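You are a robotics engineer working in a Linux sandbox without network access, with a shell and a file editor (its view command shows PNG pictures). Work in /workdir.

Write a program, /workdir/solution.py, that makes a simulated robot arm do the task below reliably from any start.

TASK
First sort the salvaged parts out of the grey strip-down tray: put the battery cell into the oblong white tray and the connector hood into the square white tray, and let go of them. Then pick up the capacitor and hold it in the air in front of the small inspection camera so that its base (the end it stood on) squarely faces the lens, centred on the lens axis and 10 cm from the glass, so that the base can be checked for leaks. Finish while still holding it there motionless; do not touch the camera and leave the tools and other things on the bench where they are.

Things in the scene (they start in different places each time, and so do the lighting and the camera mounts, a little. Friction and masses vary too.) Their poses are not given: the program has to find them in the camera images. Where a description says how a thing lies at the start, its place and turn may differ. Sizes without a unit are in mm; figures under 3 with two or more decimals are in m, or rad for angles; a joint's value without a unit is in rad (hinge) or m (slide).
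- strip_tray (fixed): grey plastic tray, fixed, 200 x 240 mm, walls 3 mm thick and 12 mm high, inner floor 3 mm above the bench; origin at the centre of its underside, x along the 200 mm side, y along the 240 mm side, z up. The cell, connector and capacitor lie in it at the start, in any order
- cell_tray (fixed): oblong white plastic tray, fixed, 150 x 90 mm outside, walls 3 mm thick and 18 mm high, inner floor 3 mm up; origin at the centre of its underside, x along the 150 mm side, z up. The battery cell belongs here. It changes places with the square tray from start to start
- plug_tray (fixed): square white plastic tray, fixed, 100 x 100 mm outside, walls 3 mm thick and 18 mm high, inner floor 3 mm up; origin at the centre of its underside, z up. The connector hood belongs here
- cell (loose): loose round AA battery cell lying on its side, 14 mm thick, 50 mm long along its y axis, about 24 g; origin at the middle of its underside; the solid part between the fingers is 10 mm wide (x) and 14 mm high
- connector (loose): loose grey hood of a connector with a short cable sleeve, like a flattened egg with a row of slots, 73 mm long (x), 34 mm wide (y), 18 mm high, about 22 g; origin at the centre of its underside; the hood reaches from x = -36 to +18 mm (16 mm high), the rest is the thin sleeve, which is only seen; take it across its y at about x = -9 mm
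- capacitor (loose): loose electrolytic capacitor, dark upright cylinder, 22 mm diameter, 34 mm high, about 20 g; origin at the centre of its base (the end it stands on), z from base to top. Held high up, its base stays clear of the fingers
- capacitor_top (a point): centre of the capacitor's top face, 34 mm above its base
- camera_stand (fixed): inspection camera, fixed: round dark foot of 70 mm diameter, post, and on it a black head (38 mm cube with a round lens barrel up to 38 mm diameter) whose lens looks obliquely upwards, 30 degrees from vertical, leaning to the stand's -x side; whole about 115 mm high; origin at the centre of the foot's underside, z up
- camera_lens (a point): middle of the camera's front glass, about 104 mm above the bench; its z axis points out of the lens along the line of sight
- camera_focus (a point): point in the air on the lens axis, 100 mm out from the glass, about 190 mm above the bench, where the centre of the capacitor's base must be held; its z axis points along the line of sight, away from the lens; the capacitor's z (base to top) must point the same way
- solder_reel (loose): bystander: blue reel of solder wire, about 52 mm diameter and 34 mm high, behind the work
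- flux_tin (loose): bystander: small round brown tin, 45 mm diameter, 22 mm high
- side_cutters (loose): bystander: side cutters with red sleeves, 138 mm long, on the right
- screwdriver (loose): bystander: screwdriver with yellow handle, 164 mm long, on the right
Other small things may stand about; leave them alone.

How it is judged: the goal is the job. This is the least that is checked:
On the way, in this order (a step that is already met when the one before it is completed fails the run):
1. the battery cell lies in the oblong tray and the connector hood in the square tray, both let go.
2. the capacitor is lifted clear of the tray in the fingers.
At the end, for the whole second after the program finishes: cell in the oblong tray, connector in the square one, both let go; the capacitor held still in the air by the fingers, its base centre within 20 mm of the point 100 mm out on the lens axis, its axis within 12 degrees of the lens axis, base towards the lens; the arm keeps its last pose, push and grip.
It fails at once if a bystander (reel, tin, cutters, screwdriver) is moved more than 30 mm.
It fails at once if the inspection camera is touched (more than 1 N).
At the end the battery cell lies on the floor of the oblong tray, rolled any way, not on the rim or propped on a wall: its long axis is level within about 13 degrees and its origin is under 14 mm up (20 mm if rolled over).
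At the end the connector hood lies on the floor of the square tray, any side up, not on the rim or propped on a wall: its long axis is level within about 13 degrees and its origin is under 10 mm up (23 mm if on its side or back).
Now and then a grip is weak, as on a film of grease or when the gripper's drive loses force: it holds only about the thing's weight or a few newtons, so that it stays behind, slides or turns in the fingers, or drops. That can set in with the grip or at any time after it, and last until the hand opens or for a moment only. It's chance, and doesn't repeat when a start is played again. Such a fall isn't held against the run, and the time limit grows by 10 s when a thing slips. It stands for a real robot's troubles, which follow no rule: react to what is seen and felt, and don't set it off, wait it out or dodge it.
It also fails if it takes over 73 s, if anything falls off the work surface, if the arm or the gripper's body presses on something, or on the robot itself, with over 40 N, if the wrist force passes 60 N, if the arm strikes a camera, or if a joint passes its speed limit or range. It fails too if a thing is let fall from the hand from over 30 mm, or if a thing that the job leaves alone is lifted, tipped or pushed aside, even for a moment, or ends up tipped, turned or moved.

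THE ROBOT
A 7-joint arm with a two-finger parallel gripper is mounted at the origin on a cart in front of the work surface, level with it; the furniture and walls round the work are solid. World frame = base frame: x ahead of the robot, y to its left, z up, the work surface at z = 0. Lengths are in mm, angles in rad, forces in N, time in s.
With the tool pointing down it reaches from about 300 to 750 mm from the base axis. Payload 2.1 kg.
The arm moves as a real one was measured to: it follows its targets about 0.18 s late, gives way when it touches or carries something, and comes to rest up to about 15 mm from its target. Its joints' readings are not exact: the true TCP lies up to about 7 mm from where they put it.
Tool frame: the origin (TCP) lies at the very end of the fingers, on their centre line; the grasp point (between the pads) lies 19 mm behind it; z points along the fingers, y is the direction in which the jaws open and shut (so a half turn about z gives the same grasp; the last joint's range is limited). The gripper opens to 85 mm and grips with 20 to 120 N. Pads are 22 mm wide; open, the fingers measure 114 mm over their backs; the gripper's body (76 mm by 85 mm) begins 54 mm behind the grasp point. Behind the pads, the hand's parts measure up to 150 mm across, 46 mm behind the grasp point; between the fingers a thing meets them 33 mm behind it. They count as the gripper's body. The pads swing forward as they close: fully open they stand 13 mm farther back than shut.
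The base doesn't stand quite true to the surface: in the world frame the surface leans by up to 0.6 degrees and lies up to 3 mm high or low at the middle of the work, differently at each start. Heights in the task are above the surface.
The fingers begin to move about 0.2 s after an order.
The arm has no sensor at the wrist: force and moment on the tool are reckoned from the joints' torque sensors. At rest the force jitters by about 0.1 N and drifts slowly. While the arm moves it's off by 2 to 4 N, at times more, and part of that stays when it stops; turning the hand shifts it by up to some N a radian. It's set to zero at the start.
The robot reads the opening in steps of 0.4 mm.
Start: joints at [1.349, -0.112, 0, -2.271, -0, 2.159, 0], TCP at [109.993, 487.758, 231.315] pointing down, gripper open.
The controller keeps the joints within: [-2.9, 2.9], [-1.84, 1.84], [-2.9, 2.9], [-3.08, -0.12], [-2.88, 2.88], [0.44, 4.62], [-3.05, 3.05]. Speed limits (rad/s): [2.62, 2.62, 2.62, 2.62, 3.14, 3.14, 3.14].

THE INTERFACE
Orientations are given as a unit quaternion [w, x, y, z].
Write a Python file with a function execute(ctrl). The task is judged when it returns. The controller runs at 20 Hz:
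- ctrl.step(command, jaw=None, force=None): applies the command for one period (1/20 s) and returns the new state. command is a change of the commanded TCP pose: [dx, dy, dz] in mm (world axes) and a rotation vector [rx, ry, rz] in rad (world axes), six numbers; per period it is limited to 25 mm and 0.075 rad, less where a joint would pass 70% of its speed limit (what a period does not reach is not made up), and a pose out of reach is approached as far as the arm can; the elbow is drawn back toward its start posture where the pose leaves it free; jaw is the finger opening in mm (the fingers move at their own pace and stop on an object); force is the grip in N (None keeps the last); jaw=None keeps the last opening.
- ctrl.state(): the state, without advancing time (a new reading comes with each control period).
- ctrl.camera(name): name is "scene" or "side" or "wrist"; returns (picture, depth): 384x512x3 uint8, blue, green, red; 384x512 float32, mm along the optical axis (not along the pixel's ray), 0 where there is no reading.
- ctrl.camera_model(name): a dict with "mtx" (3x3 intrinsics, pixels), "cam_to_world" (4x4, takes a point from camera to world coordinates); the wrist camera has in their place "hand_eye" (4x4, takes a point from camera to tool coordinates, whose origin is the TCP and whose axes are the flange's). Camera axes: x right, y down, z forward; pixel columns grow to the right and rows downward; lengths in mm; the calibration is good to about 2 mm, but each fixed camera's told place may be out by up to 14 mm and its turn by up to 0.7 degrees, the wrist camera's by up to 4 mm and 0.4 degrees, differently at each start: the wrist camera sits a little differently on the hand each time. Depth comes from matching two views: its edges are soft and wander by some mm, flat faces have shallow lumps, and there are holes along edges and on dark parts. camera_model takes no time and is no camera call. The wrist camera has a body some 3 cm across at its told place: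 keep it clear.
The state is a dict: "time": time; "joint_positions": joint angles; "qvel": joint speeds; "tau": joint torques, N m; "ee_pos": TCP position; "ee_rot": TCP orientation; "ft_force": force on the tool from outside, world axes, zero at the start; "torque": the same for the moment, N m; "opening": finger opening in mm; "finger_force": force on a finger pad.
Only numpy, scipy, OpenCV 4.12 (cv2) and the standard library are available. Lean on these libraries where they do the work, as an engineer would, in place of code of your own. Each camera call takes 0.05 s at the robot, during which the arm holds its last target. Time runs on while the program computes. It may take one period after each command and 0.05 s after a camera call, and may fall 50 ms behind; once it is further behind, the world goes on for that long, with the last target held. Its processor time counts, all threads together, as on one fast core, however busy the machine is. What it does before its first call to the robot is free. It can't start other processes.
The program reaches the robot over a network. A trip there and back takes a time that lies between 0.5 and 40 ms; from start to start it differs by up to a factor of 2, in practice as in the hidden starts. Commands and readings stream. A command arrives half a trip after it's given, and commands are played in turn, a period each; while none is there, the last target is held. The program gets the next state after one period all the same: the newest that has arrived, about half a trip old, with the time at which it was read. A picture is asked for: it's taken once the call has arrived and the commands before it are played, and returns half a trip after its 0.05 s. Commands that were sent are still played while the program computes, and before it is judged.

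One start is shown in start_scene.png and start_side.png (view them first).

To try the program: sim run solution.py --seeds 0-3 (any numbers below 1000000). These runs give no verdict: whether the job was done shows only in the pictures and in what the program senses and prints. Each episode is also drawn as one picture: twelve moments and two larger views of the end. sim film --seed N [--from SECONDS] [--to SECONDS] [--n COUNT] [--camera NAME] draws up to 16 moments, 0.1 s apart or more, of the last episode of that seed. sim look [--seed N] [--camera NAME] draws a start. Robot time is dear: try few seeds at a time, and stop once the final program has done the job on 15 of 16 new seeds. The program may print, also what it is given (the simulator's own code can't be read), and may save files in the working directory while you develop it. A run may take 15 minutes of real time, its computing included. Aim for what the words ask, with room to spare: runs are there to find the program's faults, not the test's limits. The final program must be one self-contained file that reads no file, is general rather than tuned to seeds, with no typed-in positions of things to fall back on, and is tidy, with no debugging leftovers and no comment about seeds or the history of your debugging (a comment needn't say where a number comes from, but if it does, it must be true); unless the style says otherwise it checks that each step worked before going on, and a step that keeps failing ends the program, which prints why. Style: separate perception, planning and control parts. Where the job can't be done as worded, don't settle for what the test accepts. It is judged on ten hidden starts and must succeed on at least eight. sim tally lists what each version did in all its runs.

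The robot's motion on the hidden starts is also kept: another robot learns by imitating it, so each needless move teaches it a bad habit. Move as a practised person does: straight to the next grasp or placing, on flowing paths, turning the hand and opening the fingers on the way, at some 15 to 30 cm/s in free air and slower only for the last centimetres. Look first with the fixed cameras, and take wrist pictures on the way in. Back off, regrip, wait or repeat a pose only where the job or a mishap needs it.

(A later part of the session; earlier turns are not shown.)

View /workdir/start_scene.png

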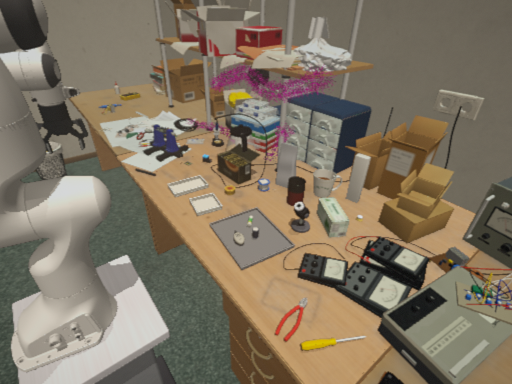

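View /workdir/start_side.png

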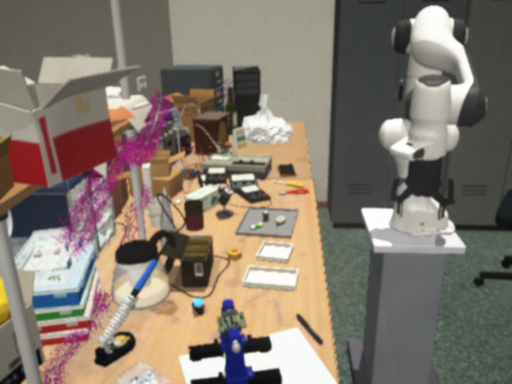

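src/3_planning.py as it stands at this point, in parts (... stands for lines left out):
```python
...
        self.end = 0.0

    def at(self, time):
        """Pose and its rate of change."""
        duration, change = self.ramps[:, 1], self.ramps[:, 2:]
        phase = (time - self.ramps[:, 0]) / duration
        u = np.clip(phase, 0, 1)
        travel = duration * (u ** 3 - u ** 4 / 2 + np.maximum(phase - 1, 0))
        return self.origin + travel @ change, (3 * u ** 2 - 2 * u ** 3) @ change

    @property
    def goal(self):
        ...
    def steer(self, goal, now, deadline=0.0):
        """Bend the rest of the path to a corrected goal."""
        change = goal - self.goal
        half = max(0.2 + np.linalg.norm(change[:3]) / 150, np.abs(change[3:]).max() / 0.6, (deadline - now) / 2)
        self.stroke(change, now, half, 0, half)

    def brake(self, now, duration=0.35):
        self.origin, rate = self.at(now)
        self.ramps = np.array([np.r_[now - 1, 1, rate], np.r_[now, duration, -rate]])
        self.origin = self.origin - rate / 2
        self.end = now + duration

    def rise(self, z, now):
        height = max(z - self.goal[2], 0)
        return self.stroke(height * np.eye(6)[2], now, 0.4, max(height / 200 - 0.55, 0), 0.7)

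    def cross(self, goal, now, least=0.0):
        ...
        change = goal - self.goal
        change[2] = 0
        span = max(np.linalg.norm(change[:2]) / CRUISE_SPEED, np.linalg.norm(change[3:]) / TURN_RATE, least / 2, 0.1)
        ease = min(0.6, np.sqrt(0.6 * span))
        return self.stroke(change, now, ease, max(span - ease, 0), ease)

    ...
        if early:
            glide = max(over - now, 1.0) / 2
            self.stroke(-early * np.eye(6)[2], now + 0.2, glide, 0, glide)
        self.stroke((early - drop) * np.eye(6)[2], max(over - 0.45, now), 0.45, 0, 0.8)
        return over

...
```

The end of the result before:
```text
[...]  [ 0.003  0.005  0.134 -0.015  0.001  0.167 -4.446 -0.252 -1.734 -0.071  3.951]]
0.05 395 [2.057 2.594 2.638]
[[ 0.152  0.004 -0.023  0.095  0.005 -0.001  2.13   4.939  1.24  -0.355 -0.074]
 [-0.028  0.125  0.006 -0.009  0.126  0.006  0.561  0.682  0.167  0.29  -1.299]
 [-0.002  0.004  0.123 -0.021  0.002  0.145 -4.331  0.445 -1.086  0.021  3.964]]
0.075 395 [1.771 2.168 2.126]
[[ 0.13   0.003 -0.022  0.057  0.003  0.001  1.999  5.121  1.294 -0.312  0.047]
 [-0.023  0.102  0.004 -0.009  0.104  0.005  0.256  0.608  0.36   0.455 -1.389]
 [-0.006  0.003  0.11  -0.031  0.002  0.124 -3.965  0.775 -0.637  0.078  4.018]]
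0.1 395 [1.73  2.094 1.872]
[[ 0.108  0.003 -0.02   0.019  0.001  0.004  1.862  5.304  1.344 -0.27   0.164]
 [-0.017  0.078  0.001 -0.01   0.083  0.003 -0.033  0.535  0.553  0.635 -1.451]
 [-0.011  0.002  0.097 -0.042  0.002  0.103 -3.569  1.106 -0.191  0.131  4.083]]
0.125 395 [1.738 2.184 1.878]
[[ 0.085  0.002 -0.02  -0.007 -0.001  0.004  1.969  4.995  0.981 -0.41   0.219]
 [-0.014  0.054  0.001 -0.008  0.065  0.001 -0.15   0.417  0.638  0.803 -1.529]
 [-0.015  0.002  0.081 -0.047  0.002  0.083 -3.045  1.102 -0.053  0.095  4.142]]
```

```bash
cd /workdir; cat > ident2.py <<'E'
from ident import *
from scipy.spatial.transform import Slerp
rows=[]
delays=(.075,.1,.125)
for S,U in data():
    t=np.array([s['time'] for s in S]);qd=np.array([s['qvel'] for s in S]);qdd=np.gradient(qd,t,axis=0)
    up=np.array([u[0] for u in U]);sl=Slerp(t,Rotation.concatenate([u[1] for u in U]))
    for i in range(5,len(S)-2):
        if t[i+1]-t[i-4]>.27 or abs(S[i]['ft_force'][2])>5: continue
        J=jacobian(S[i]['joint_positions'],S[i]['ee_pos'])
        if np.linalg.norm(J[:3]@qd[i])<30: continue
        e=[twist_between(measured_place(S[i]),(np.array([np.interp(t[i]-d,t,up[:,k]) for k in range(3)]),sl(t[i]-d))) for d in delays]
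        rows.append((J,qd[i],qdd[i],e,bearing(S[i]['ee_pos'])))
J,qd,qdd,E,B=[np.array(x) for x in zip(*rows)]
J[:,:3]/=1000;E[...,:3]/=1000
W=np.array([1000]*3+[200]*3)
for k,d in enumerate(delays):
  for mode in ('joint','hybrid'):
    def res(p):
        v=np.einsum('nij,nj->ni',J,qd);a=np.einsum('nij,nj->ni',J,qdd)
        if mode=='joint':
            eq=p[:7]*qd+p[7:14]*qdd/10+p[14:21]*np.tanh(qd/.01)/100+p[21:28]/100
            return np.r_[((np.einsum('nij,nj->ni',J,eq)-E[:,k])*W).ravel(),(p-p0)*.5]
        Kx=np.diag([750*p[28]]*3+[15*p[29]]*3);K=np.einsum('nji,jk,nkl->nil',J,Kx,J)+np.diag([40,30,50,25,35,25,10])*p[30]
        F=np.c_[p[31]*100*v[:,:3]+p[33]*10*a[:,:3],p[32]*10*v[:,3:]]
        tq=p[:7]*30*qd+p[7:14]*qdd*3+p[14:21]*np.tanh(qd/.01)+p[21:28]+np.einsum('nji,nj->ni',J,F)
        eq=np.linalg.solve(K,tq[...,None])[...,0]
        return np.r_[((np.einsum('nij,nj->ni',J,eq)-E[:,k])*W).ravel(),(p-p0)*.5,(p[28]-1)*100]
    p0=np.r_[[.1]*7,[.05]*7,[1]*7,[0]*7,1,1,1,.4,.2,.1]
    f=least_squares(res,p0);print(d,mode,f.fun[:len(J)*6].reshape(-1,6).std(0));print(f.x[:28].reshape(4,7),f.x[28:])
E
python3 ident2.py
```

```text
0.075 joint [4.441 2.19  3.301 1.765 1.636 2.054]
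[[ 0.101  0.127  0.096  0.142  0.099  0.141  0.112]
 [ 0.106  0.103  0.061  0.079 -0.006  0.046  0.019]
 [ 0.201  0.483  0.119  0.45   1.289  0.756  1.979]
 [-0.484 -1.342  0.393 -0.736 -0.637 -0.224  0.59 ]] [1.  1.  1.  0.4 0.2 0.1]
0.075 hybrid [2.016 1.528 2.029 1.085 0.896 1.496]
[[ 0.879  0.855  0.859  0.938  0.436  0.454  0.171]
 [ 1.32   1.057  0.523  0.493  0.     0.113  0.053]
 [ 2.352  3.554  2.244  3.608  3.543  2.566  1.899]
 [-2.182 -3.406  1.456  1.293 -1.749 -0.066  0.249]] [0.998 3.324 5.025 0.497 0.725 0.584]
0.1 joint [4.315 2.111 3.054 1.708 1.607 2.004]
[[ 0.079  0.108  0.075  0.12   0.076  0.114  0.089]
 [ 0.082  0.077  0.039  0.047 -0.026  0.016 -0.005]
 [ 0.171  0.452  0.078  0.501  1.317  0.898  1.943]
 [-0.391 -1.311  0.298 -0.668 -0.59  -0.272  0.536]] [1.  1.  1.  0.4 0.2 0.1]
0.1 hybrid [1.918 1.633 1.961 1.049 0.908 1.525]
[[ 0.766  0.856  0.745  0.899  0.377  0.414  0.151]
 [ 1.356  1.045  0.574  0.314 -0.153 -0.008 -0.006]
 [ 2.024  3.44   1.78   4.053  3.776  2.736  1.885]
 [-1.942 -3.605  1.116  1.384 -1.682 -0.168  0.238]] [0.997 2.888 5.582 0.357 0.522 0.336]
0.125 joint [4.303 2.193 3.002 1.679 1.578 1.995]
[[ 0.055  0.088  0.052  0.099  0.051  0.088  0.064]
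 [ 0.062  0.056  0.022  0.021 -0.038 -0.005 -0.022]
 [ 0.16   0.392  0.062  0.469  1.34   0.936  1.904]
 [-0.412 -1.299  0.311 -0.632 -0.581 -0.293  0.522]] [1.  1.  1.  0.4 0.2 0.1]
0.125 hybrid [1.956 1.802 2.05  1.035 0.905 1.602]
[[ 0.58   0.796  0.556  0.828  0.242  0.317  0.113]
 [ 1.232  0.928  0.487  0.072 -0.247 -0.089 -0.046]
 [ 1.879  3.122  1.62   3.911  3.897  2.726  1.86 ]
 [-1.874 -3.696  0.947  1.438 -1.638 -0.187  0.247]] [0.998 2.758 5.747 0.199 0.386 0.173]
```

```bash
cd /workdir; python3 - <<'E'
s=open('src/3_planning.py').read()
s=s.replace('''        """Pose and its rate of change."""
''','''        """Pose, velocity and acceleration."""
''').replace('''        return self.origin + travel @ change, (3 * u ** 2 - 2 * u ** 3) @ change
''','''        return self.origin + travel @ change, u * u * (3 - 2 * u) @ change, 6 * u * (1 - u) / duration @ change
''').replace("self.origin, rate = self.at(now)","pose, rate, _ = self.at(now)").replace("self.origin = self.origin - rate / 2","self.origin = pose - rate / 2")
s=s.replace("def brake(self, now, duration=0.35)","def brake(self, now, duration=0.45)")
s=s.replace("half = max(0.2 + np.linalg.norm(change[:3]) / 150, np.abs(change[3:]).max() / 0.6, (deadline - now) / 2)",
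"half = max(0.24 + np.linalg.norm(change[:3]) / 160, np.abs(change[3:]).max() / 0.6, (deadline - now) / 2)")
s=s.replace("ease = min(0.6, np.sqrt(0.6 * span))","ease = min(0.65, np.sqrt(0.65 * span))")
s=s.replace("max(over - 0.45, now), 0.45, 0, 0.8)","max(over - 0.5, now), 0.5, 0, 0.85)")
s=s.replace("now, 0.4, max(height / 200 - 0.55, 0), 0.7)","now, 0.45, max(height / 200 - 0.6, 0), 0.75)")
open('src/3_planning.py','w').write(s)

s=open('src/4_control.py').read()
a=s.index('    DELAY = 0.10');b=s.index('    MOST_TRIM')
s=s[:a]+'''    DELAY = 0.15                # by which the hand trails the path
    # How far the target must lead the hand, outwards, sideways and upwards: per unit of
    # velocity, per unit of acceleration, and for the friction of joints 2, 4 and 6.
    DAMPING = np.array([0.105, 0.08, 0.095])
    INERTIA = np.array([0.003, 0.008, 0.010])
    FRICTION = np.array([[1.8, 5.2, 1.3], [0, 0, 0], [-3.5, 1.0, -0.2]])
    TURN_DAMPING = 0.09
    INTEGRAL_GAIN = 2.0
    DEAD_BAND = np.array([0.3] * 3 + [0.003] * 3)
'''+s[b:]
a=s.index('        pose, rate = self.path.at(self.now + lead)');b=s.index('        command = twist_between(self.target, aim)')
s=s[:a]+'''        pose, rate, acceleration = self.path.at(self.now + lead)
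        velocity = twist_between(place_of(pose), place_of(pose + 0.01 * rate)) / 0.01
        sliding = np.tanh(inverse @ (velocity + felt * integrate) / 0.025)[[1, 3, 5]]
        self.sliding += 0.6 * (sliding - self.sliding)
        radial = Rotation.from_euler("z", bearing(pose)).as_matrix()
        push = radial @ (self.DAMPING * (rate[:3] @ radial) + self.INERTIA * (acceleration[:3] @ radial)
                         + self.FRICTION @ self.sliding)
        if integrate:
            change = self.INTEGRAL_GAIN * PERIOD * np.clip(felt, -self.MOST_TRIM / 3, self.MOST_TRIM / 3)
            self.trim = np.clip(self.trim + change, -self.MOST_TRIM, self.MOST_TRIM)
        aim = twisted(place_of(pose), np.r_[push, self.TURN_DAMPING * velocity[3:]] + self.trim)
'''+s[b:]
s=s.replace("self.error, self.trim, self.friction = np.zeros((3, 6))","self.error, self.trim, self.sliding = np.zeros(6), np.zeros(6), np.zeros(3)")
s=s.replace("tolerance=1.5, patience=0.4","tolerance=3.0, patience=0.6")
s=s.replace('''            self.step()
            steady''','''            self.step(integrate=self.now < ordered + 0.2)
            steady''')
open('src/4_control.py','w').write(s)

s=open('src/5_job.py').read()
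s=s.replace('''    """A step went wrong in a way that can be made good; the hand holds nothing."""
''','''    """A step went wrong with a part, in a way that can be made good; the hand holds nothing."""

    def __init__(self, kind, what):
        super().__init__(f"the {kind} {what}")
        self.kind = kind
''')
a=s.index('        self.held_width = 0.0');b=s.index('    # ---- Looking')
s=s[:a]+'''        self.held_width = 0.0
        self.hold = None
        self.just_placed = None

    def run(self):
        yaw = self.arm.path.goal[3]
        todo = sorted(BELONGS_IN, key=lambda kind: choose_grasp(self.bench, kind, yaw)[0]) + ["capacitor"]
        mishaps = dict.fromkeys(PARTS, 0)
        while todo:
            try:
                if todo[0] in BELONGS_IN:
                    self.sort(todo[0])
                else:
                    self.show(todo[0])
                todo.pop(0)
            except Mishap as mishap:
                print(f"{self.arm.state['time']:.1f} s: {mishap}")
                mishaps[mishap.kind] += 1
                if mishaps[mishap.kind] == ATTEMPTS:
                    raise Failure(f"{ATTEMPTS} attempts went wrong; in the last, {mishap}") from None
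                self.search(mishap.kind)
                todo = [kind for kind in todo if kind != mishap.kind]
                if not self.is_sorted(mishap.kind):
                    todo.insert(0, mishap.kind)

'''+s[b:]
s=s.replace('''        arm.follow(min(arm.now + 0.2, over - 0.4))
        arm.jaw = grasp.opening
''','''        arm.jaw = max(grasp.opening, arm.jaw) if self.just_placed else grasp.opening
        if self.just_placed:
            arm.follow(arm.now + 0.35)
            self.check_placed()
            arm.jaw = grasp.opening
''')
s=s.replace('''        self.lift(bench.level + CRUISE_HEIGHT)
        if not lies_flat_in(self.look(), bench.trays[tray_kind], kind):
            raise Mishap(f"the {kind} is not seen lying flat in its tray")
''','''        self.lift(bench.level + CRUISE_HEIGHT)
        self.just_placed = kind

    def check_placed(self):
        """Look back at the last part while leaving for the next."""
        kind, self.just_placed = self.just_placed, None
        if not lies_flat_in(self.look(), self.bench.trays[BELONGS_IN[kind]], kind):
            raise Mishap(kind, "is not seen lying flat in its tray")
''')
s=s.replace('Mishap(f"the {kind} is not where it was expected")','Mishap(kind, "is not where it was expected")')
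s=s.replace('Mishap(f"the fingers came down on something beside the {kind}")','Mishap(kind, "was missed: the fingers came down on something")')
s=s.replace('Mishap(f"the grip on the {kind} is poor, at an opening of {self.held_width:.1f} mm")','Mishap(kind, f"is poorly gripped, at an opening of {self.held_width:.1f} mm")')
s=s.replace('Mishap(f"the {kind} slipped out of the fingers")','Mishap(kind, "slipped out of the fingers")')
s=s.replace('Mishap(f"the capacitor was set down for a new grip: {trouble}")','Mishap(kind, f"was set down for a new grip: {trouble}")')
s=s.replace('Mishap("the capacitor is not seen between the fingers")','Mishap("capacitor", "is not seen between the fingers")')
s=s.replace('''        part_of = lambda: self.bench.parts[kind]
''','').replace("part = part_of()","part = self.bench.parts[kind]")
s=s.replace("arm.follow(path.end - 0.5, guard)","arm.follow(path.end - 0.25, guard)")
s=s.replace("(over - 0.25,) if bench.registered else (over - 0.95, over - 0.55, over - 0.2)","(over - 0.2,) if bench.registered else (over - 0.95, over - 0.55, over - 0.15)")
s=s.replace("arm.follow(over - 0.35, guard)","arm.follow(over - 0.3, guard)")
open('src/5_job.py','w').write(s)
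E
sh build.sh; sim run dev.py --seeds 1; python3 rep.py - 0 30 2
```

```text
seed 1: ran (23.11 s, 0.61 s of it while the program computed)
  peaks (forces smoothed over 0.04 s; joint_speed as a share of its limit): {'wrist_N': 5.23, 'joint_speed': 0.45}
  printed:
    done: the capacitor's base is seen 2.9 mm from the focus and 0.8 degrees from the lens axis
    azimuth scene/wrist [30.2 23.7] Hold(centre=array([-2.1,  0. , -5.8]), angle=np.float64(0.0009576996308646599))
    data/r215433553.pkl
seed 1 drawn, picture: /workdir/pics/film_15_1.png
1 run
0.83 v   0 [110.  487.7 230.2] e [ 0. -0. -0.] [-0. -0.  0.] trim [0. 0. 0.] F [-0.2  0.3  0.1] 85.5 0
0.93 v   5 [110.1 487.5 230.1] e [ 0. -0.  0.] [ 0. -0.  0.] trim [0. 0. 0.] F [-1.   1.2  0.1] 80.8 0
1.03 v  37 [111.7 485.7 228.9] e [ 0.6 -0.7  0.6] [ 0.1 -0.   0.2] trim [ 0. -0.  0.] F [-0.4  0.9  1.7] 67.4 0
1.13 v  90 [116.7 480.3 227.2] e [ 1.8 -1.7  2.2] [ 0.3 -0.1  0.6] trim [ 0.3 -0.3  0.3] F [-0.6  2.6  1.1] 52.7 0
1.23 v 158 [126.5 470.4 225.9] e [ 2.7 -2.8  3.6] [ 0.5 -0.3  0.8] trim [ 0.7 -0.7  0.9] F [-1.5  3.1 -0.9] 40.4 0
1.33 v 228 [141.6 455.7 225.4] e [ 2.6 -3.7  4. ] [ 0.7 -0.5  0.9] trim [ 1.2 -1.4  1.7] F [-0.6  1.2  0.6] 40.0 0
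1.43 v 276 [160.4 436.8 225.3] e [ 1.3 -3.7  3.3] [ 0.8 -0.6  0.9] trim [ 1.5 -2.1  2.3] F [-0.7  2.7 -0.2] 40.0 0
1.53 v 291 [179.8 415.5 225.1] e [-0.1 -2.6  1.6] [ 0.9 -0.6  0.9] trim [ 1.5 -2.6  2.7] F [0.4 3.6 0.3] 40.0 0
1.63 v 288 [198.7 393.5 224. ] e [-0.8 -0.4 -0.3] [ 0.9 -0.7  0.9] trim [ 1.4 -2.7  2.7] F [-0.1  2.2  0.6] 40.0 0
1.73 v 280 [217.2 372.4 221.3] e [-1.   1.5 -1.9] [ 0.8 -0.7  0.8] trim [ 1.3 -2.6  2.5] F [-0.2  2.9  1. ] 40.0 0
1.83 v 275 [235.2 352.  216.8] e [-0.7  2.5 -2.6] [ 0.6 -0.6  0.7] trim [ 1.2 -2.2  2. ] F [-0.4  1.4  0.1] 40.0 0
1.93 v 273 [252.9 332.2 210.7] e [-0.   3.  -2.5] [ 0.4 -0.5  0.6] trim [ 1.2 -1.7  1.6] F [ 1.   2.1 -0.5] 40.0 0
2.03 v 273 [270.7 312.8 203.4] e [ 0.7  2.9 -1.9] [ 0.2 -0.4  0.4] trim [ 1.3 -1.1  1.2] F [0.8 3.  0.1] 40.0 0
2.13 v 269 [288.2 293.6 195.7] e [ 1.4  2.5 -1.2] [-0.  -0.4  0.3] trim [ 1.5 -0.7  1. ] F [-0.1  3.3 -0.4] 40.0 0
2.23 v 263 [305.3 274.9 188.1] e [ 2.8  1.8 -1.4] [-0.4 -0.3  0.2] trim [ 1.9 -0.3  0.8] F [1.2 1.5 0.4] 40.0 0
2.33 v 270 [322.7 256.6 179.2] e [ 4.   0.5 -1.5] [-1.  -0.2  0.1] trim [ 2.6 -0.2  0.6] F [1.5 2.2 0.2] 40.0 0
2.43 v 279 [340.7 237.9 169.6] e [ 4.8 -0.7 -0.9] [-1.4 -0.2  0.1] trim [ 3.4 -0.3  0.4] F [0.7 3.1 0.2] 40.0 0
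2.53 v 289 [359.3 218.7 159.2] e [ 5.1 -1.4  0.2] [-1.5 -0.  -0. ] trim [ 4.2 -0.4  0.4] F [-0.   2.4 -0.8] 40.0 0
2.63 v 292 [379.5 199.4 150.1] e [ 4.2 -1.6  1.2] [-1.3  0.2 -0.3] trim [ 5.  -0.7  0.5] F [-0.1  3.1  0.2] 40.0 0
2.80 v 292 [414.1 167.8 137.4] e [ 0.8 -3.1  0.3] [-1.1  0.3 -0.5] trim [ 5.3 -1.1  0.6] F [ 1.9  3.  -0.2] 40.0 0
2.90 v 255 [432.2 149.4 130.6] e [-0.8 -3.3 -0.3] [-0.9  0.3 -0.2] trim [ 5.2 -1.7  0.6] F [-0.1  4.4 -0.7] 40.0 0
3.00 v 275 [450.6 130.9 124.5] e [ 0.1 -5.4 -1. ] [-0.8  0.2 -0.2] trim [ 5.2 -2.5  0.5] F [ 0.5  3.5 -0.4] 40.0 0
3.10 v 293 [469.9 110.  119. ] e [-0.5 -5.2 -1.5] [-0.8  0.1 -0.3] trim [ 5.2 -3.3  0.3] F [0.7 3.7 0.3] 40.0 0
3.27 v 253 [499.7  75.3 110.8] e [-2.6 -0.9 -1.5] [-0.4  0.3 -0.2] trim [ 4.8 -3.6  0. ] F [0.4 2.3 1.2] 40.0 0
3.37 v 176 [511.5  61.5 105.1] e [-2.6  1.3 -0.9] [-0.   0.3  0.1] trim [ 4.4 -3.5 -0.1] F [1.2 4.6 1.3] 40.0 0
3.47 v 140 [520.2  52.6  97.3] e [-2.3  1.6 -0.1] [0.1 0.2 0. ] trim [ 3.9 -3.2 -0.1] F [2.4 3.  0.8] 40.0 0
3.63 v 126 [527.9  46.9  78.6] e [-2.5  2.2  1.3] [ 0.4  0.1 -0.1] trim [ 3.5 -2.9  0. ] F [1.7 2.3 0.7] 40.0 0
3.73 v 136 [528.7  47.3  65.5] e [-1.9  2.7  1.1] [ 0.6 -0.  -0.2] trim [ 3.2 -2.4  0.2] F [2.5 3.1 0.7] 40.0 0
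3.83 v 144 [527.9  48.2  51.3] e [-1.   2.1  1.3] [ 0.7 -0.1 -0.4] trim [ 3.  -2.   0.4] F [1.7 2.9 0.8] 40.0 0
3.93 v 140 [525.5  49.   37.3] e [-0.2  1.5  2. ] [ 0.8 -0.2 -0.5] trim [ 3.  -1.7  0.7] F [3.2 3.8 1.1] 40.0 0
4.03 v 116 [522.8  49.4  25.3] e [1.  1.2 3. ] [ 0.9 -0.3 -0.4] trim [ 3.  -1.5  1.2] F [ 1.6  4.8 -0. ] 40.0 0
4.13 v  78 [521.5  49.5  16.6] e [1.8 1.2 3.4] [ 0.9 -0.4 -0.4] trim [ 3.3 -1.4  1.8] F [2.3 2.3 0.6] 40.0 0
4.23 v  44 [521.2  49.3  11.4] e [2.1 1.4 3. ] [ 0.8 -0.4 -0.4] trim [ 3.7 -1.1  2.4] F [ 2.   2.9 -0. ] 40.0 0
4.33 v  19 [521.7  49.4   9. ] e [1.9 1.5 1.9] [ 0.6 -0.4 -0.3] trim [ 4.  -0.9  2.7] F [0.7 3.6 0.6] 40.0 0
4.43 v   9 [522.4  49.8   8.4] e [1.2 1.2 0.6] [ 0.4 -0.4 -0.2] trim [ 4.2 -0.7  2.9] F [ 1.   2.6 -0.4] 40.0 0
4.53 v   7 [522.6  50.3   7.9] e [0.8 0.8 0.1] [ 0.1 -0.3 -0.1] trim [ 4.3 -0.6  2.9] F [ 1.2  2.4 -0.3] 40.0 0
4.63 v   8 [522.7  50.9   7.5] e [0.6 0.3 0.5] [-0.1 -0.3 -0. ] trim [ 4.4 -0.5  2.9] F [1.1 2.3 1.1] 40.0 0
4.73 v   9 [522.8  51.6   7. ] e [ 0.5 -0.4  0.9] [-0.3 -0.2  0. ] trim [ 4.4 -0.5  2.9] F [1.5 3.  0.3] 28.1 0
4.83 v   4 [522.9  52.1   6.7] e [ 0.5 -1.1  1.3] [-0.5 -0.2  0.1] trim [ 4.4 -0.5  2.9] F [1.4 3.  5.5] 13.1 2
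4.93 v   3 [523.4  52.1   7.4] e [ 0.  -1.3  0.9] [-0.6 -0.1 -0. ] trim [ 4.4 -0.5  2.9] F [1.2 2.4 0.8] 9.6 41
5.03 v   3 [523.3  52.    7. ] e [ 0.  -1.2  1. ] [-0.6 -0.2 -0.2] trim [ 4.4 -0.7  3. ] F [1.6 2.5 3.1] 9.6 41
5.13 v   5 [523.4  51.8   7.1] e [-0.  -1.2  1.2] [-0.6 -0.2 -0.4] trim [ 4.4 -0.9  3.2] F [2.4 3.5 0.9] 9.6 41
5.23 v  34 [524.6  50.7   9. ] e [-0.4 -0.5  1.2] [-0.5 -0.1 -0.9] trim [ 4.4 -1.   3.3] F [ 1.4  5.2 -1. ] 9.6 41
5.33 v  74 [527.   49.9  15. ] e [-2.6  0.6  1.4] [-0.3  0.2 -1.2] trim [ 4.1 -1.   3.5] F [ 1.2  3.5 -2.1] 9.6 41
5.43 v 115 [527.7  50.5  25.2] e [-4.2  0.9  2.2] [-0.1  0.6 -1.3] trim [ 3.3 -0.9  3.9] F [ 1.   1.5 -2.4] 9.6 41
5.53 v 153 [527.6  53.3  39.4] e [-4.3 -0.1  3.1] [-0.1  0.6 -1.2] trim [ 2.5 -0.8  4.4] F [ 2.9  3.3 -2.1] 9.6 41
5.63 v 177 [527.2  59.6  55.3] e [-4.  -0.8  2.9] [-0.2  0.6 -1.1] trim [ 1.8 -0.9  4.9] F [ 2.5  1.3 -0.8] 9.6 41
5.73 v 199 [526.6  71.   70.8] e [-3.  -0.5  1.6] [-0.5  0.6 -0.8] trim [ 1.2 -1.   5.3] F [1.5 2.3 0.6] 9.6 41
5.83 v 231 [527.2  88.4  84.6] e [-2.4  0.2 -0.7] [-0.7  0.6 -0.6] trim [ 0.7 -1.   5.3] F [ 2.2  2.1 -0.1] 9.6 41
5.93 v 262 [527.9 111.6  94.8] e [-2.4  0.6 -2.9] [-0.9  0.6 -0.5] trim [ 0.3 -0.9  4.8] F [ 2.2  1.4 -0.1] 9.6 41
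6.03 v 280 [528.1 138.6 101. ] e [-2.1  0.3 -4.1] [-1.   0.6 -0.4] trim [-0.1 -0.9  4.1] F [2.  1.7 1.5] 9.6 41
6.13 v 279 [527.6 166.4 103.8] e [-0.8 -0.5 -4.7] [-1.1  0.6 -0.4] trim [-0.2 -0.9  3.3] F [ 1.4  2.5 -0.6] 9.6 41
6.23 v 267 [527.3 193.5 103.7] e [ 0.7 -1.2 -4.2] [-1.   0.6 -0.4] trim [-0.2 -1.1  2.5] F [2.2 3.1 0. ] 9.6 41
6.33 v 235 [527.5 217.8 102. ] e [ 1.8 -1.1 -2.9] [-0.9  0.4 -0.4] trim [ 0.1 -1.2  1.9] F [ 1.6  2.5 -0.2] 9.6 41
6.43 v 187 [528.5 237.5  99. ] e [ 2.  -0.9 -0.9] [-0.8  0.3 -0.4] trim [ 0.4 -1.4  1.7] F [ 2.3  3.6 -0.5] 9.6 41
6.59 v 117 [530.3 256.7  88.7] e [ 0.9 -0.8  2.6] [-0.5  0.1 -0.4] trim [ 0.6 -1.5  2. ] F [2.4 2.5 0.8] 9.6 41
6.69 v 108 [529.7 260.4  79. ] e [ 0.8 -0.3  3.5] [-0.3 -0.3 -0.3] trim [ 0.7 -1.5  2.7] F [2.3 3.9 1.7] 9.6 41
6.79 v 127 [528.2 259.8  66.7] e [2.2 1.1 3.5] [ 0.1 -0.8 -0.2] trim [ 1.  -1.4  3.3] F [ 3.   3.5 -0.3] 9.6 41
6.89 v 131 [527.  258.4  53.8] e [2.6 1.9 3. ] [ 0.4 -1.  -0.1] trim [ 1.4 -1.1  3.9] F [1.6 2.9 0.5] 9.6 41
6.99 v 122 [525.7 257.   41.4] e [2.5 2.  2.6] [ 0.5 -1.  -0.1] trim [ 1.9 -0.8  4.4] F [3.1 3.  0.8] 9.6 41
7.09 v 100 [524.8 256.4  30.9] e [2.6 2.1 2.1] [ 0.6 -0.9 -0.1] trim [ 2.3 -0.4  4.8] F [1.4 3.6 0.5] 9.6 41
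7.19 v  75 [524.9 256.7  22.8] e [2.4 1.7 1.4] [ 0.6 -0.7 -0.1] trim [ 2.8 -0.1  5. ] F [2.5 2.3 0.6] 9.6 41
7.29 v  52 [525.  257.2  17.1] e [2.3 1.3 0.5] [ 0.6 -0.6 -0.1] trim [3.2 0.1 5.1] F [1.5 2.9 0.9] 9.6 41
7.39 v  31 [525.2 257.7  13.6] e [ 2.1  0.8 -0.3] [ 0.6 -0.5 -0.1] trim [3.5 0.2 5.1] F [1.8 2.4 0.5] 9.6 41
7.49 v  15 [525.4 258.1  11.8] e [ 1.9  0.3 -0.9] [ 0.5 -0.3 -0.1] trim [3.9 0.2 5. ] F [0.8 3.9 0.7] 9.6 41
7.59 v   3 [525.7 258.3  11.4] e [ 1.7 -0.  -1.3] [ 0.5 -0.3 -0.1] trim [4.2 0.2 4.8] F [1.5 3.3 0.9] 9.6 41
7.69 v   3 [526.  258.4  11.5] e [ 1.3 -0.2 -1.7] [ 0.4 -0.2 -0.1] trim [4.4 0.2 4.6] F [2.  3.3 0.5] 9.6 41
7.79 v   4 [526.4 258.2  11.6] e [ 1.  -0.1 -1.7] [ 0.3 -0.2 -0.1] trim [4.5 0.2 4.3] F [2.4 3.  1.4] 14.2 0
7.89 v   3 [526.7 258.1  11.6] e [ 0.7  0.  -1.8] [ 0.3 -0.1 -0. ] trim [4.6 0.2 4. ] F [2.3 2.6 1. ] 23.5 0
7.99 v   2 [526.9 258.1  11.7] e [ 0.4  0.1 -1.8] [ 0.2 -0.1 -0. ] trim [4.7 0.2 3.7] F [2.8 2.3 1.7] 23.5 0
8.09 v   4 [527.  258.   11.8] e [ 0.3  0.2 -1.7] [ 0.2 -0.1 -0. ] trim [4.7 0.2 3.4] F [2.2 2.4 1.3] 23.5 0
8.19 v  44 [528.4 258.7  14.6] e [-0.2 -0.  -0.8] [ 0.2 -0.  -0. ] trim [4.7 0.2 3.2] F [ 1.7  3.6 -1.4] 23.5 0
8.29 v  90 [531.  260.   22.1] e [-2.6 -1.2  0.4] [-0.   0.4 -0.1] trim [4.4 0.1 3.3] F [ 1.7  2.1 -0.5] 23.5 0
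8.39 v 128 [532.4 260.   33.8] e [-4.6 -2.2  1.8] [-0.2  0.7 -0.1] trim [ 3.6 -0.2  3.5] F [ 1.1  4.2 -2.5] 28.5 0
8.49 v 157 [533.8 256.6  48.4] e [-5.1 -2.4  2.7] [-0.3  0.8  0.1] trim [ 2.8 -0.6  3.9] F [ 1.9  3.4 -0.9] 43.1 0
8.66 v 194 [539.  239.2  73.3] e [-4.3 -2.5  1.5] [-0.2  0.8  1.3] trim [ 2.  -1.1  4.3] F [ 1.6  5.  -0.8] 60.1 0
8.76 v 214 [544.4 222.5  85. ] e [-3.4 -2.5 -0.1] [-0.2  0.7  1.8] trim [ 1.3 -1.5  4.3] F [ 0.9  5.5 -1.1] 60.1 0
8.86 v 261 [551.5 200.1  93.3] e [-1.9 -3.5 -0.7] [-0.3  0.7  1.7] trim [ 0.9 -2.1  4.3] F [1.1 5.  1.3] 60.1 0
8.96 v 284 [559.6 173.7  98.3] e [-0.8 -2.8 -1.2] [-0.3  0.6  1.6] trim [ 0.8 -2.7  4.1] F [ 0.7  5.5 -0.5] 60.1 0
9.06 v 276 [567.6 147.  100.4] e [ 0.6 -1.  -1. ] [-0.2  0.6  1.5] trim [ 0.8 -2.9  4. ] F [2.  4.5 0.1] 60.1 0
9.16 v 235 [575.8 123.7 101.8] e [ 1.4  0.4 -1.3] [-0.1  0.5  1.4] trim [ 1.  -2.9  3.8] F [1.9 3.9 0.7] 60.1 0
9.26 v 179 [583.3 105.9 100.9] e [ 1.   0.7 -2. ] [-0.1  0.6  1.3] trim [ 1.2 -2.8  3.5] F [0.7 5.3 0.6] 60.1 0
9.36 v 130 [588.5  94.   95.8] e [-0.1  0.5 -1.6] [0.  0.5 1.2] trim [ 1.2 -2.8  3.2] F [1.7 3.  1.1] 60.1 0
9.53 v 128 [588.4  84.8  77.9] e [1.8 0.8 0.8] [ 0.3 -0.4  0.9] trim [ 1.4 -2.7  3.2] F [1.6 5.1 0.6] 60.1 0
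9.62 v 129 [587.9  83.9  65.3] e [3.7 1.3 1. ] [ 0.4 -0.8  0.6] trim [ 2.  -2.5  3.4] F [2.6 4.  1.8] 60.1 0
9.72 v 133 [588.1  83.5  52. ] e [3.7 1.6 0.6] [ 0.5 -0.9  0.4] trim [ 2.7 -2.3  3.5] F [2.2 4.  1.6] 60.1 0
9.82 v 125 [588.2  83.4  39.2] e [3.6 1.6 0.8] [ 0.6 -0.8  0.2] trim [ 3.3 -2.   3.6] F [2.8 4.5 0.2] 60.1 0
9.93 v 105 [588.2  83.3  28.1] e [3.7 1.2 1.2] [ 0.5 -0.8  0.3] trim [ 4.  -1.8  3.7] F [1.8 4.2 0.7] 60.1 0
10.03 v  77 [588.7  83.2  19.7] e [3.7 1.1 1.3] [ 0.5 -0.7  0.3] trim [ 4.7 -1.6  3.9] F [1.6 4.8 1.4] 60.1 0
10.12 v  50 [590.   83.2  14.3] e [2.8 1.2 0.8] [ 0.4 -0.6  0.2] trim [ 5.2 -1.4  4.1] F [1.4 4.5 1.6] 60.1 0
10.22 v  30 [591.4  83.5  11.1] e [1.3 1.  0.1] [ 0.4 -0.5  0.2] trim [ 5.5 -1.3  4.1] F [ 1.4  4.1 -0.9] 60.1 0
10.32 v  13 [592.   83.7   9.5] e [ 0.2  0.7 -0.5] [ 0.3 -0.4  0.1] trim [ 5.5 -1.2  4. ] F [1.2 4.4 1.4] 60.1 0
10.43 v   3 [592.3  84.    9.3] e [-0.2  0.5 -0.8] [ 0.3 -0.3  0.1] trim [ 5.5 -1.2  4. ] F [1.7 4.6 1.8] 60.1 0
10.53 v   3 [592.6  84.1   9.4] e [-0.5  0.3 -1.1] [ 0.3 -0.3  0.1] trim [ 5.5 -1.2  3.8] F [1.8 5.4 1.4] 60.1 0
10.62 v   2 [592.8  84.2   9.4] e [-0.7  0.2 -1.1] [ 0.2 -0.2  0.1] trim [ 5.5 -1.2  3.8] F [2.3 4.8 0.4] 48.1 0
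10.72 v   1 [592.9  84.2   9.5] e [-0.8  0.1 -1.2] [ 0.2 -0.2  0.1] trim [ 5.5 -1.2  3.8] F [2.  4.2 1.4] 33.1 2
10.82 v   2 [593.4  84.3  10.2] e [-1.3  0.1 -1.9] [ 0.2 -0.1  0.1] trim [ 5.5 -1.2  3.8] F [1.7 4.9 0.1] 30.8 39
10.93 v   1 [593.4  84.4  10.2] e [-1.4  0.  -1.9] [ 0.1 -0.1  0.1] trim [ 5.3 -1.2  3.5] F [ 2.2  4.7 -0.2] 30.8 39
11.03 v   1 [593.4  84.4  10.2] e [-1.4 -0.1 -1.9] [ 0.1 -0.1  0.1] trim [ 5.1 -1.2  3.2] F [ 2.7  5.2 -0.1] 30.8 39
11.12 v  17 [593.8  84.6  11.1] e [-1.4 -0.2 -1.4] [ 0.1 -0.1  0.1] trim [ 4.9 -1.2  2.9] F [ 2.3  4.2 -2.1] 30.8 39
11.22 v  63 [595.8  84.9  15.8] e [-2.7 -0.4  0.2] [0.  0.1 0.1] trim [ 4.5 -1.2  2.9] F [ 0.7  2.8 -2.3] 30.8 39
11.32 v 107 [597.   85.5  25.2] e [-4.7 -0.8  2. ] [-0.1  0.6  0.1] trim [ 3.7 -1.2  3.1] F [ 1.6  5.1 -1.9] 30.8 39
11.43 v 147 [596.7  87.5  38.9] e [-5.1 -1.4  3.5] [-0.2  0.8 -0. ] trim [ 2.9 -1.4  3.7] F [ 2.   3.2 -2. ] 30.8 39
11.53 v 170 [595.2  92.3  54.6] e [-4.8 -0.9  3.7] [-0.4  0.7 -0.9] trim [ 2.1 -1.6  4.4] F [ 2.6  2.9 -1.4] 30.8 39
11.62 v 192 [592.5 102.1  70.1] e [-4.5  1.   2.3] [-0.5  0.7 -1.3] trim [ 1.3 -1.5  4.9] F [ 3.1  1.9 -1.3] 30.8 39
11.72 v 234 [588.4 119.4  83.4] e [-3.9  2.4  0.3] [-0.6  0.6 -1.4] trim [ 0.6 -1.2  5. ] F [ 3.3  2.3 -0.9] 30.8 39
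11.82 v 275 [582.3 143.4  92.9] e [-2.6  1.9 -1.4] [-0.7  0.5 -1.5] trim [ 0.  -0.8  4.8] F [2.  2.1 0.4] 30.8 39
11.93 v 294 [575.1 170.9  98.6] e [-0.2  0.5 -2. ] [-0.7  0.5 -1.5] trim [-0.1 -0.7  4.5] F [2.2 1.5 0.3] 30.8 39
12.03 v 289 [568.9 199.2 102. ] e [ 1.5 -1.3 -2.3] [-0.7  0.4 -1.5] trim [ 0.1 -0.8  4.1] F [1.7 2.4 0.5] 30.8 39
12.12 v 278 [563.5 226.7 103.5] e [ 2.4 -2.7 -3.2] [-0.8  0.4 -1.5] trim [ 0.5 -1.2  3.6] F [ 1.8  1.8 -0.4] 30.8 39
12.22 v 270 [558.7 253.4 103. ] e [ 2.5 -3.2 -3.4] [-0.8  0.4 -1.3] trim [ 0.9 -1.8  3. ] F [0.2 2.3 1.3] 30.8 39
12.32 v 266 [554.  279.6 101.5] e [ 2.2 -3.1 -2.2] [-0.8  0.3 -1.2] trim [ 1.3 -2.3  2.5] F [ 1.9  0.5 -0.1] 30.8 39
12.43 v 261 [549.3 305.5 100. ] e [ 2.  -2.6 -0.7] [-0.7  0.1 -1.1] trim [ 1.7 -2.8  2.4] F [1.6 1.3 0.9] 30.8 39
12.53 v 240 [545.1 329.7  99. ] e [ 1.6 -1.6  0.6] [-0.6  0.1 -1. ] trim [ 2.  -3.1  2.4] F [ 1.8  1.3 -0.5] 30.8 39
12.62 v 201 [541.6 350.6  97.9] e [ 1.1 -0.7  1.5] [-0.4  0.  -1. ] trim [ 2.2 -3.3  2.6] F [ 1.5  1.8 -1. ] 30.8 39
12.78 v 139 [538.5 373.3  91.8] e [ 0.1 -0.3  2.6] [-0.3  0.1 -0.8] trim [ 2.2 -3.3  3. ] F [ 0.   1.3 -0.4] 30.8 39
12.88 v  98 [537.3 379.6  83.9] e [-0.4 -0.5  3. ] [-0.1  0.1 -0.7] trim [ 2.2 -3.3  3.5] F [1.5 1.4 0.8] 30.8 39
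12.98 v 122 [535.2 380.1  72.7] e [0.4 0.8 2.7] [ 0.2 -0.4 -0.5] trim [ 2.2 -3.3  4. ] F [ 2.3 -0.8  0.5] 30.8 39
13.08 v 128 [534.1 379.8  60. ] e [1.5 2.5 2.3] [ 0.6 -0.7 -0.2] trim [ 2.4 -2.9  4.4] F [1.5 1.6 0.8] 30.8 39
13.18 v 126 [533.2 380.3  47.3] e [1.  3.8 1.8] [ 0.7 -0.8  0. ] trim [ 2.6 -2.3  4.7] F [ 0.6  1.2 -0.1] 30.8 39
13.28 v 112 [532.5 381.2  35.7] e [0.2 4.8 1.5] [ 0.7 -0.7  0.1] trim [ 2.6 -1.5  5. ] F [1.5 2.  1.1] 30.8 39
13.38 v  90 [531.9 382.1  26.2] e [-0.3  4.9  1.3] [ 0.7 -0.6  0.2] trim [ 2.6 -0.7  5.2] F [0.9 0.5 1. ] 30.8 39
13.48 v  64 [531.6 382.8  19.1] e [-0.2  4.5  0.9] [ 0.7 -0.5  0.2] trim [2.6 0.1 5.3] F [1.2 1.8 0.8] 30.8 39
13.58 v  40 [531.5 383.3  14.6] e [0.1 3.9 0.3] [ 0.6 -0.4  0.2] trim [2.6 0.9 5.4] F [0.4 0.5 0.3] 30.8 39
13.68 v  20 [531.6 383.8  12.3] e [ 0.1  3.4 -0.3] [ 0.6 -0.3  0.2] trim [2.6 1.5 5.4] F [0.9 1.5 0.7] 30.8 39
13.78 v   7 [531.6 384.4  11.6] e [-0.   2.9 -0.9] [ 0.5 -0.2  0.2] trim [2.6 2.1 5.3] F [ 1.1  1.3 -1. ] 30.8 39
13.88 v   7 [531.7 385.1  11.8] e [-0.1  2.2 -1.6] [ 0.5 -0.2  0.2] trim [2.6 2.5 5.1] F [ 0.7  1.4 -0.7] 30.8 39
13.98 v   6 [531.7 385.7  11.9] e [-0.1  1.5 -1.7] [ 0.4 -0.1  0.2] trim [2.6 2.8 4.8] F [ 0.6  1.2 -0.1] 30.8 39
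14.08 v   5 [531.6 386.2  11.9] e [-0.1  0.9 -1.8] [ 0.3 -0.1  0.2] trim [2.6 2.9 4.5] F [0.8 1.  0.7] 35.4 0
14.18 v   4 [531.5 386.6  12. ] e [ 0.   0.5 -1.9] [ 0.3 -0.1  0.2] trim [2.6 3.  4.2] F [1.6 0.6 0.4] 44.7 0
14.28 v   3 [531.5 386.9  12. ] e [ 0.   0.1 -1.9] [ 0.3 -0.   0.2] trim [2.6 3.  3.8] F [0.6 1.  0.3] 44.7 0
14.38 v   5 [531.6 387.1  12.3] e [ 0.1 -0.1 -1.9] [ 0.2 -0.   0.2] trim [2.6 3.  3.5] F [-0.1  0.3 -0.8] 44.7 0
14.48 v  45 [532.7 388.   15.2] e [-0.3 -0.5 -1. ] [0.2 0.1 0.2] trim [2.6 2.9 3.3] F [-0.5  0.3 -2.1] 44.7 0
14.58 v  95 [535.1 389.9  22.9] e [-2.3 -2.  -0. ] [-0.1  0.4  0.2] trim [2.3 2.7 3.3] F [ 1.2  1.4 -1.5] 44.7 0
14.68 v 129 [536.2 391.   34.9] e [-4.3 -3.7  1. ] [-0.4  0.8  0.2] trim [1.6 2.1 3.4] F [ 1.5  1.6 -1.6] 44.7 0
14.78 v 149 [536.  390.   49.3] e [-4.5 -4.5  1.9] [-0.6  0.9  0.2] trim [0.8 1.3 3.7] F [ 1.3  1.4 -1. ] 50.0 0
14.88 v 161 [536.2 384.6  64. ] e [-3.6 -5.4  1.8] [-0.6  0.9  0.1] trim [0.1 0.5 4. ] F [ 0.3  2.7 -1. ] 50.0 0
15.05 v 208 [540.5 360.5  84.6] e [-3.1 -4.6  0.4] [-0.4  0.8  0. ] trim [-0.5 -0.3  4.1] F [-0.4  3.   0.3] 50.0 0
15.15 v 249 [545.2 339.   92.4] e [-3.6 -4.7 -0.1] [-0.2  0.9 -0.5] trim [-1.1 -1.1  4.1] F [-1.2  2.4 -0.3] 50.0 0
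15.25 v 288 [550.3 311.8  96.9] e [-4.6 -3.5  0.1] [ 0.2  0.9 -0.5] trim [-1.9 -1.8  4.1] F [ 0.6  1.6 -0.4] 50.0 0
15.35 v 297 [554.4 282.5  99. ] e [-4.4 -1.1  0.5] [ 0.5  0.6 -0.5] trim [-2.7 -2.1  4.1] F [0.8 1.2 0.7] 50.0 0
15.45 v 291 [557.5 253.4  99.8] e [-3.2  1.7  0.4] [ 0.8  0.2 -0.4] trim [-3.3 -2.   4.1] F [-0.6  0.1 -0.4] 50.0 0
15.55 v 280 [560.1 225.2 100.3] e [-1.2  3.9 -0. ] [ 0.9 -0.3 -0.3] trim [-3.6 -1.4  4.1] F [-1.5  1.5  0. ] 50.0 0
15.65 v 267 [563.  198.4 100.8] e [ 1.   4.8 -0.5] [ 0.9 -0.7 -0.3] trim [-3.5 -0.6  4.1] F [-0.3  1.7 -0.2] 50.0 0
15.75 v 260 [566.7 172.5 101.2] e [ 2.5  4.5 -1. ] [ 0.8 -0.8 -0.2] trim [-3.2  0.2  4. ] F [-1.4  1.7  0.5] 50.0 0
15.85 v 259 [570.9 146.9 101.3] e [ 3.3  3.6 -1.2] [ 0.7 -0.8 -0.2] trim [-2.6  0.9  3.8] F [-1.8  1.6  0.5] 50.0 0
15.95 v 261 [575.4 121.3 101.2] e [ 3.8  2.6 -1.2] [ 0.5 -0.8 -0.2] trim [-1.9  1.5  3.6] F [-1.9  0.6 -0.3] 50.0 0
16.05 v 259 [580.1  95.7 101. ] e [ 4.   1.7 -1. ] [ 0.4 -0.7 -0.2] trim [-1.2  1.8  3.4] F [-1.2  1.7  0.1] 50.0 0
16.15 v 236 [584.3  71.7 101.5] e [ 4.2  0.6 -1.2] [ 0.2 -0.5 -0.2] trim [-0.4  1.9  3.3] F [-2.2  0.5 -1.3] 50.0 0
16.25 v 194 [587.6  51.4 101.5] e [ 4.8 -0.8 -1.6] [-0.1 -0.4 -0.2] trim [0.4 1.8 3. ] F [-3.4  0.5 -0.1] 50.0 0
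16.35 v 148 [591.3  36.1  99.3] e [ 4.8 -1.8 -1.7] [-0.3 -0.2 -0.1] trim [1.2 1.6 2.8] F [-3.1 -0.8 -0.2] 50.0 0
16.52 v 117 [595.7  21.1  87.3] e [ 2.5 -1.3 -1.1] [-0.3  0.  -0. ] trim [1.8 1.3 2.6] F [-3.1  1.1  2.1] 50.0 0
16.62 v 115 [596.   18.   76.2] e [ 2.4  0.3 -0.1] [-0.2 -0.   0.1] trim [2.2 1.3 2.5] F [-2.7  1.1  1.7] 50.0 0
16.72 v 125 [596.2  17.9  63.9] e [ 2.2  0.9 -0.1] [-0.1 -0.1  0.2] trim [2.6 1.4 2.5] F [-2.9 -0.   1.3] 50.0 0
16.82 v 122 [596.1  18.5  51.5] e [2.3 0.5 0.5] [ 0.  -0.1  0.2] trim [3.  1.5 2.6] F [-2.9  0.6  0.4] 50.0 0
16.92 v 102 [596.6  18.9  40.7] e [ 2.8 -0.   1. ] [ 0.1 -0.2  0.1] trim [3.5 1.5 2.7] F [-3.4 -0.1  0.9] 50.0 0
17.02 v  80 [598.1  19.1  32.3] e [ 2.1 -0.3  0.8] [ 0.1 -0.2  0.1] trim [3.9 1.5 2.8] F [-2.8 -1.   1.1] 50.0 0
17.12 v  59 [599.4  19.2  26. ] e [ 0.7 -0.4  0.4] [ 0.1 -0.2  0.1] trim [4.  1.5 2.8] F [-2.8  0.4  0.8] 50.0 0
17.22 v  41 [599.9  19.2  21.5] e [-0.2 -0.4  0.2] [ 0.  -0.2  0.1] trim [4.  1.4 2.8] F [-2.9  0.4  0.9] 50.0 0
17.32 v  23 [599.8  19.5  18.8] e [-0.3 -0.6  0.3] [-0.1 -0.2  0.2] trim [4.  1.4 2.8] F [-1.8 -0.3 -0. ] 50.0 0
17.42 v   6 [599.7  19.9  17.9] e [-0.2 -0.9  0.3] [-0.2 -0.2  0.2] trim [4.  1.3 2.8] F [-2.2 -0.1  0.4] 50.0 0
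17.52 v   4 [599.9  20.3  17.8] e [-0.3 -1.4  0.1] [-0.4 -0.2  0.3] trim [4.  1.1 2.8] F [-2.1 -0.8  0.8] 50.0 0
17.62 v   4 [600.   20.7  17.6] e [-0.4 -1.8  0.2] [-0.5 -0.2  0.4] trim [4.  0.8 2.8] F [-2.7  0.2  0.6] 50.0 0
17.72 v   3 [600.1  21.   17.5] e [-0.5 -2.1  0.3] [-0.6 -0.2  0.5] trim [4.  0.8 2.8] F [-2.8  0.6  0.1] 38.1 0
17.82 v   3 [600.1  21.3  17.4] e [-0.5 -2.4  0.5] [-0.8 -0.2  0.5] trim [4.  0.8 2.8] F [-2.8  0.7  1.1] 23.1 0
17.92 v   1 [600.5  21.4  17.9] e [-0.9 -2.6  0.1] [-0.8 -0.1  0.6] trim [4.  0.8 2.8] F [-2.4 -0.1  0.2] 20.4 39
18.02 v   2 [600.4  21.5  17.7] e [-0.9 -2.7  0.1] [-0.9 -0.1  0.6] trim [3.9 0.3 2.8] F [-3.4 -0.1  0.7] 20.4 39
18.12 v   4 [600.5  21.3  17.8] e [-0.9 -2.7  0.3] [-0.8 -0.1  0.6] trim [ 3.8 -0.1  2.8] F [-2.2 -1.1  0.3] 20.4 39
18.22 v  39 [601.7  20.6  20.1] e [-1.2 -2.3  0.4] [-0.7 -0.   0.5] trim [ 3.6 -0.6  2.9] F [-4.2 -1.4 -1.2] 20.4 39
18.32 v  94 [604.3  20.1  27.8] e [-3.5 -1.6  0.8] [-0.5  0.4  0.5] trim [ 3.1 -0.9  2.9] F [-3.3 -0.9 -2.2] 20.4 39
18.42 v 153 [605.3  20.   41.5] e [-5.4 -1.3  1.8] [-0.3  0.7  0.4] trim [ 2.3 -1.1  3.2] F [-3.7  0.9 -2.7] 20.4 39
18.52 v 200 [606.4  18.8  60.4] e [-6.  -1.4  2.6] [-0.3  0.8  0.3] trim [ 1.5 -1.3  3.6] F [-1.4  1.3 -1.1] 20.4 39
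18.62 v 227 [609.   14.3  81.7] e [-6.8 -1.6  2.1] [-0.3  0.8  0.6] trim [ 0.7 -1.5  4. ] F [-3.2  0.5 -1.7] 20.4 39
18.72 v 254 [613.3   4.  103.8] e [-7.9 -0.9  0.1] [0.  0.8 1.3] trim [-0.1 -1.7  4.1] F [-2.4  0.2 -2.5] 20.4 39
18.82 v 260 [616.9  -9.9 125.3] e [-7.8  0.7 -1.7] [0.6 0.3 1.5] trim [-0.9 -1.7  3.9] F [-3.7  1.2 -1.4] 20.4 39
18.92 v 279 [622.3 -26.7 146.4] e [-6.3  0.8 -3. ] [ 0.3 -0.5  1.5] trim [-1.7 -1.6  3.4] F [-2.6  1.6  0.5] 20.4 39
19.02 v 273 [628.2 -45.9 165.3] e [-5.5  1.  -3.8] [-0.2 -0.7  1.3] trim [-2.5 -1.4  2.8] F [-3.6  0.4 -1. ] 20.4 39
19.12 v 239 [632.6 -65.2 180.3] e [-3.7  1.8 -3.3] [-0.7 -0.7  1.2] trim [-3.2 -1.2  2.1] F [-4.4  0.5 -0.6] 20.4 39
19.22 v 183 [635.1 -81.8 190.9] e [-0.5  2.7 -1.8] [-0.9 -0.6  1. ] trim [-3.4 -0.7  1.7] F [-3.1 -0.8 -2.2] 20.4 39
19.32 v 122 [636.7 -93.8 197.3] e [2.8 3.3 0.4] [-0.8 -0.6  0.8] trim [-3.1 -0.2  1.7] F [-4.5  0.3 -1.6] 20.4 39
19.48 v  25 [ 638.9 -102.5  201.1] e [5.3 2.8 3.4] [-0.3 -0.8  0.5] trim [-2.3  0.4  2.2] F [-3.6 -1.5 -2.1] 20.4 39
19.58 v  14 [ 639.6 -102.   201.5] e [5.7 1.1 4.1] [-0.1 -0.9  0.4] trim [-1.5  0.6  3. ] F [-4.  -1.1 -2.4] 20.4 39
19.68 v  29 [640.6 -99.6 202.1] e [ 5.1 -1.   3.9] [ 0.  -0.9  0.3] trim [-0.7  0.6  3.7] F [-5.6 -1.7 -1.8] 20.4 39
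19.78 v  30 [642.1 -97.4 203.4] e [ 4.2 -3.3  3.2] [-0.1 -0.6  0. ] trim [0.1 0.1 4.3] F [-4.2 -2.1 -2.3] 20.4 39
19.88 v  24 [643.7 -96.4 205.2] e [ 3.2 -4.6  1.8] [-0.2 -0.2 -0.1] trim [ 0.7 -0.7  4.7] F [-4.2 -1.8 -3.4] 20.4 39
19.98 v  14 [644.7 -96.6 206.5] e [ 2.3 -4.7  0.4] [-0.3  0.1 -0.2] trim [ 1.2 -1.5  4.8] F [-3.9 -0.5 -2.5] 20.4 39
20.08 v  11 [644.9 -97.6 206.9] e [ 1.8 -4.  -0.3] [-0.3  0.3 -0.1] trim [ 1.5 -2.3  4.8] F [-4.9 -0.9 -2.8] 20.4 39
20.18 v  10 [644.8 -98.6 206.9] e [ 1.8 -2.9 -0.5] [-0.3  0.3 -0. ] trim [ 1.8 -2.9  4.8] F [-3.8 -0.5 -2.3] 20.4 39
20.28 v   7 [644.7 -99.4 206.9] e [ 2.  -2.  -0.5] [-0.4  0.3  0.1] trim [ 2.1 -3.2  4.7] F [-4.  -0.3 -3. ] 20.4 39
20.45 v   2 [644.7 -99.8 207.1] e [ 2.1 -1.2 -0.6] [-0.4  0.3  0.1] trim [ 2.5 -3.5  4.7] F [-3.3  0.2 -3.6] 20.4 39
20.55 v   1 [644.8 -99.8 207.2] e [ 2.  -1.2 -0.7] [-0.4  0.3  0.1] trim [ 2.8 -3.7  4.6] F [-3.  -0.3 -2.9] 20.4 39
20.65 v   7 [644.9 -99.3 207.2] e [ 1.9 -1.4 -0.7] [-0.4  0.3  0.1] trim [ 3.1 -3.9  4.5] F [-3.2 -1.8 -1.9] 20.4 39
20.75 v  20 [646.4 -98.9 207.9] e [ 1.1 -1.1 -1.3] [-0.5  0.4 -0.2] trim [ 3.3 -4.   4.4] F [-4.8 -1.5 -1.6] 20.4 39
20.85 v  18 [648.2 -98.5 207.7] e [-1.   0.9 -2.3] [-0.3  0.6 -0.7] trim [ 3.3 -4.   4. ] F [-4.3 -1.1 -3.2] 20.4 39
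20.95 v  23 [649.  -97.4 206.1] e [-2.6  3.5 -1.9] [-0.2  0.6 -1. ] trim [ 2.9 -3.5  3.7] F [-3.6 -0.5 -1.1] 20.4 39
21.05 v  29 [648.8 -95.2 204.5] e [-3.   4.1 -0.6] [-0.1  0.5 -1.1] trim [ 2.3 -2.7  3.5] F [-3.8 -2.  -1.4] 20.4 39
21.15 v  20 [648.5 -93.1 203.4] e [-2.8  2.7  0.6] [-0.1  0.4 -1. ] trim [ 1.8 -2.1  3.6] F [-2.8 -1.9 -2.9] 20.4 39
21.25 v   5 [648.5 -92.3 203.1] e [-2.6  1.4  1.3] [-0.1  0.3 -0.9] trim [ 1.4 -1.9  3.8] F [-2.7 -1.3 -2. ] 20.4 39
21.35 v   1 [648.6 -92.3 203.2] e [-2.7  1.   1.3] [-0.1  0.3 -0.8] trim [ 0.9 -1.7  4. ] F [-3.4 -1.1 -1.5] 20.4 39
21.45 v   1 [648.7 -92.3 203.3] e [-2.8  1.1  1.3] [-0.1  0.2 -0.6] trim [ 0.4 -1.5  4.2] F [-3.6 -1.  -1. ] 20.4 39
21.55 v   2 [648.7 -92.2 203.3] e [-2.9  1.1  1.2] [-0.1  0.2 -0.5] trim [-0.1 -1.4  4.3] F [-2.9 -0.5 -0.6] 20.4 39
21.65 v   4 [648.4 -91.9 203.4] e [-2.8  0.9  1.1] [-0.1  0.2 -0.4] trim [-0.6 -1.3  4.5] F [-3.6 -1.2 -1. ] 20.4 39
```

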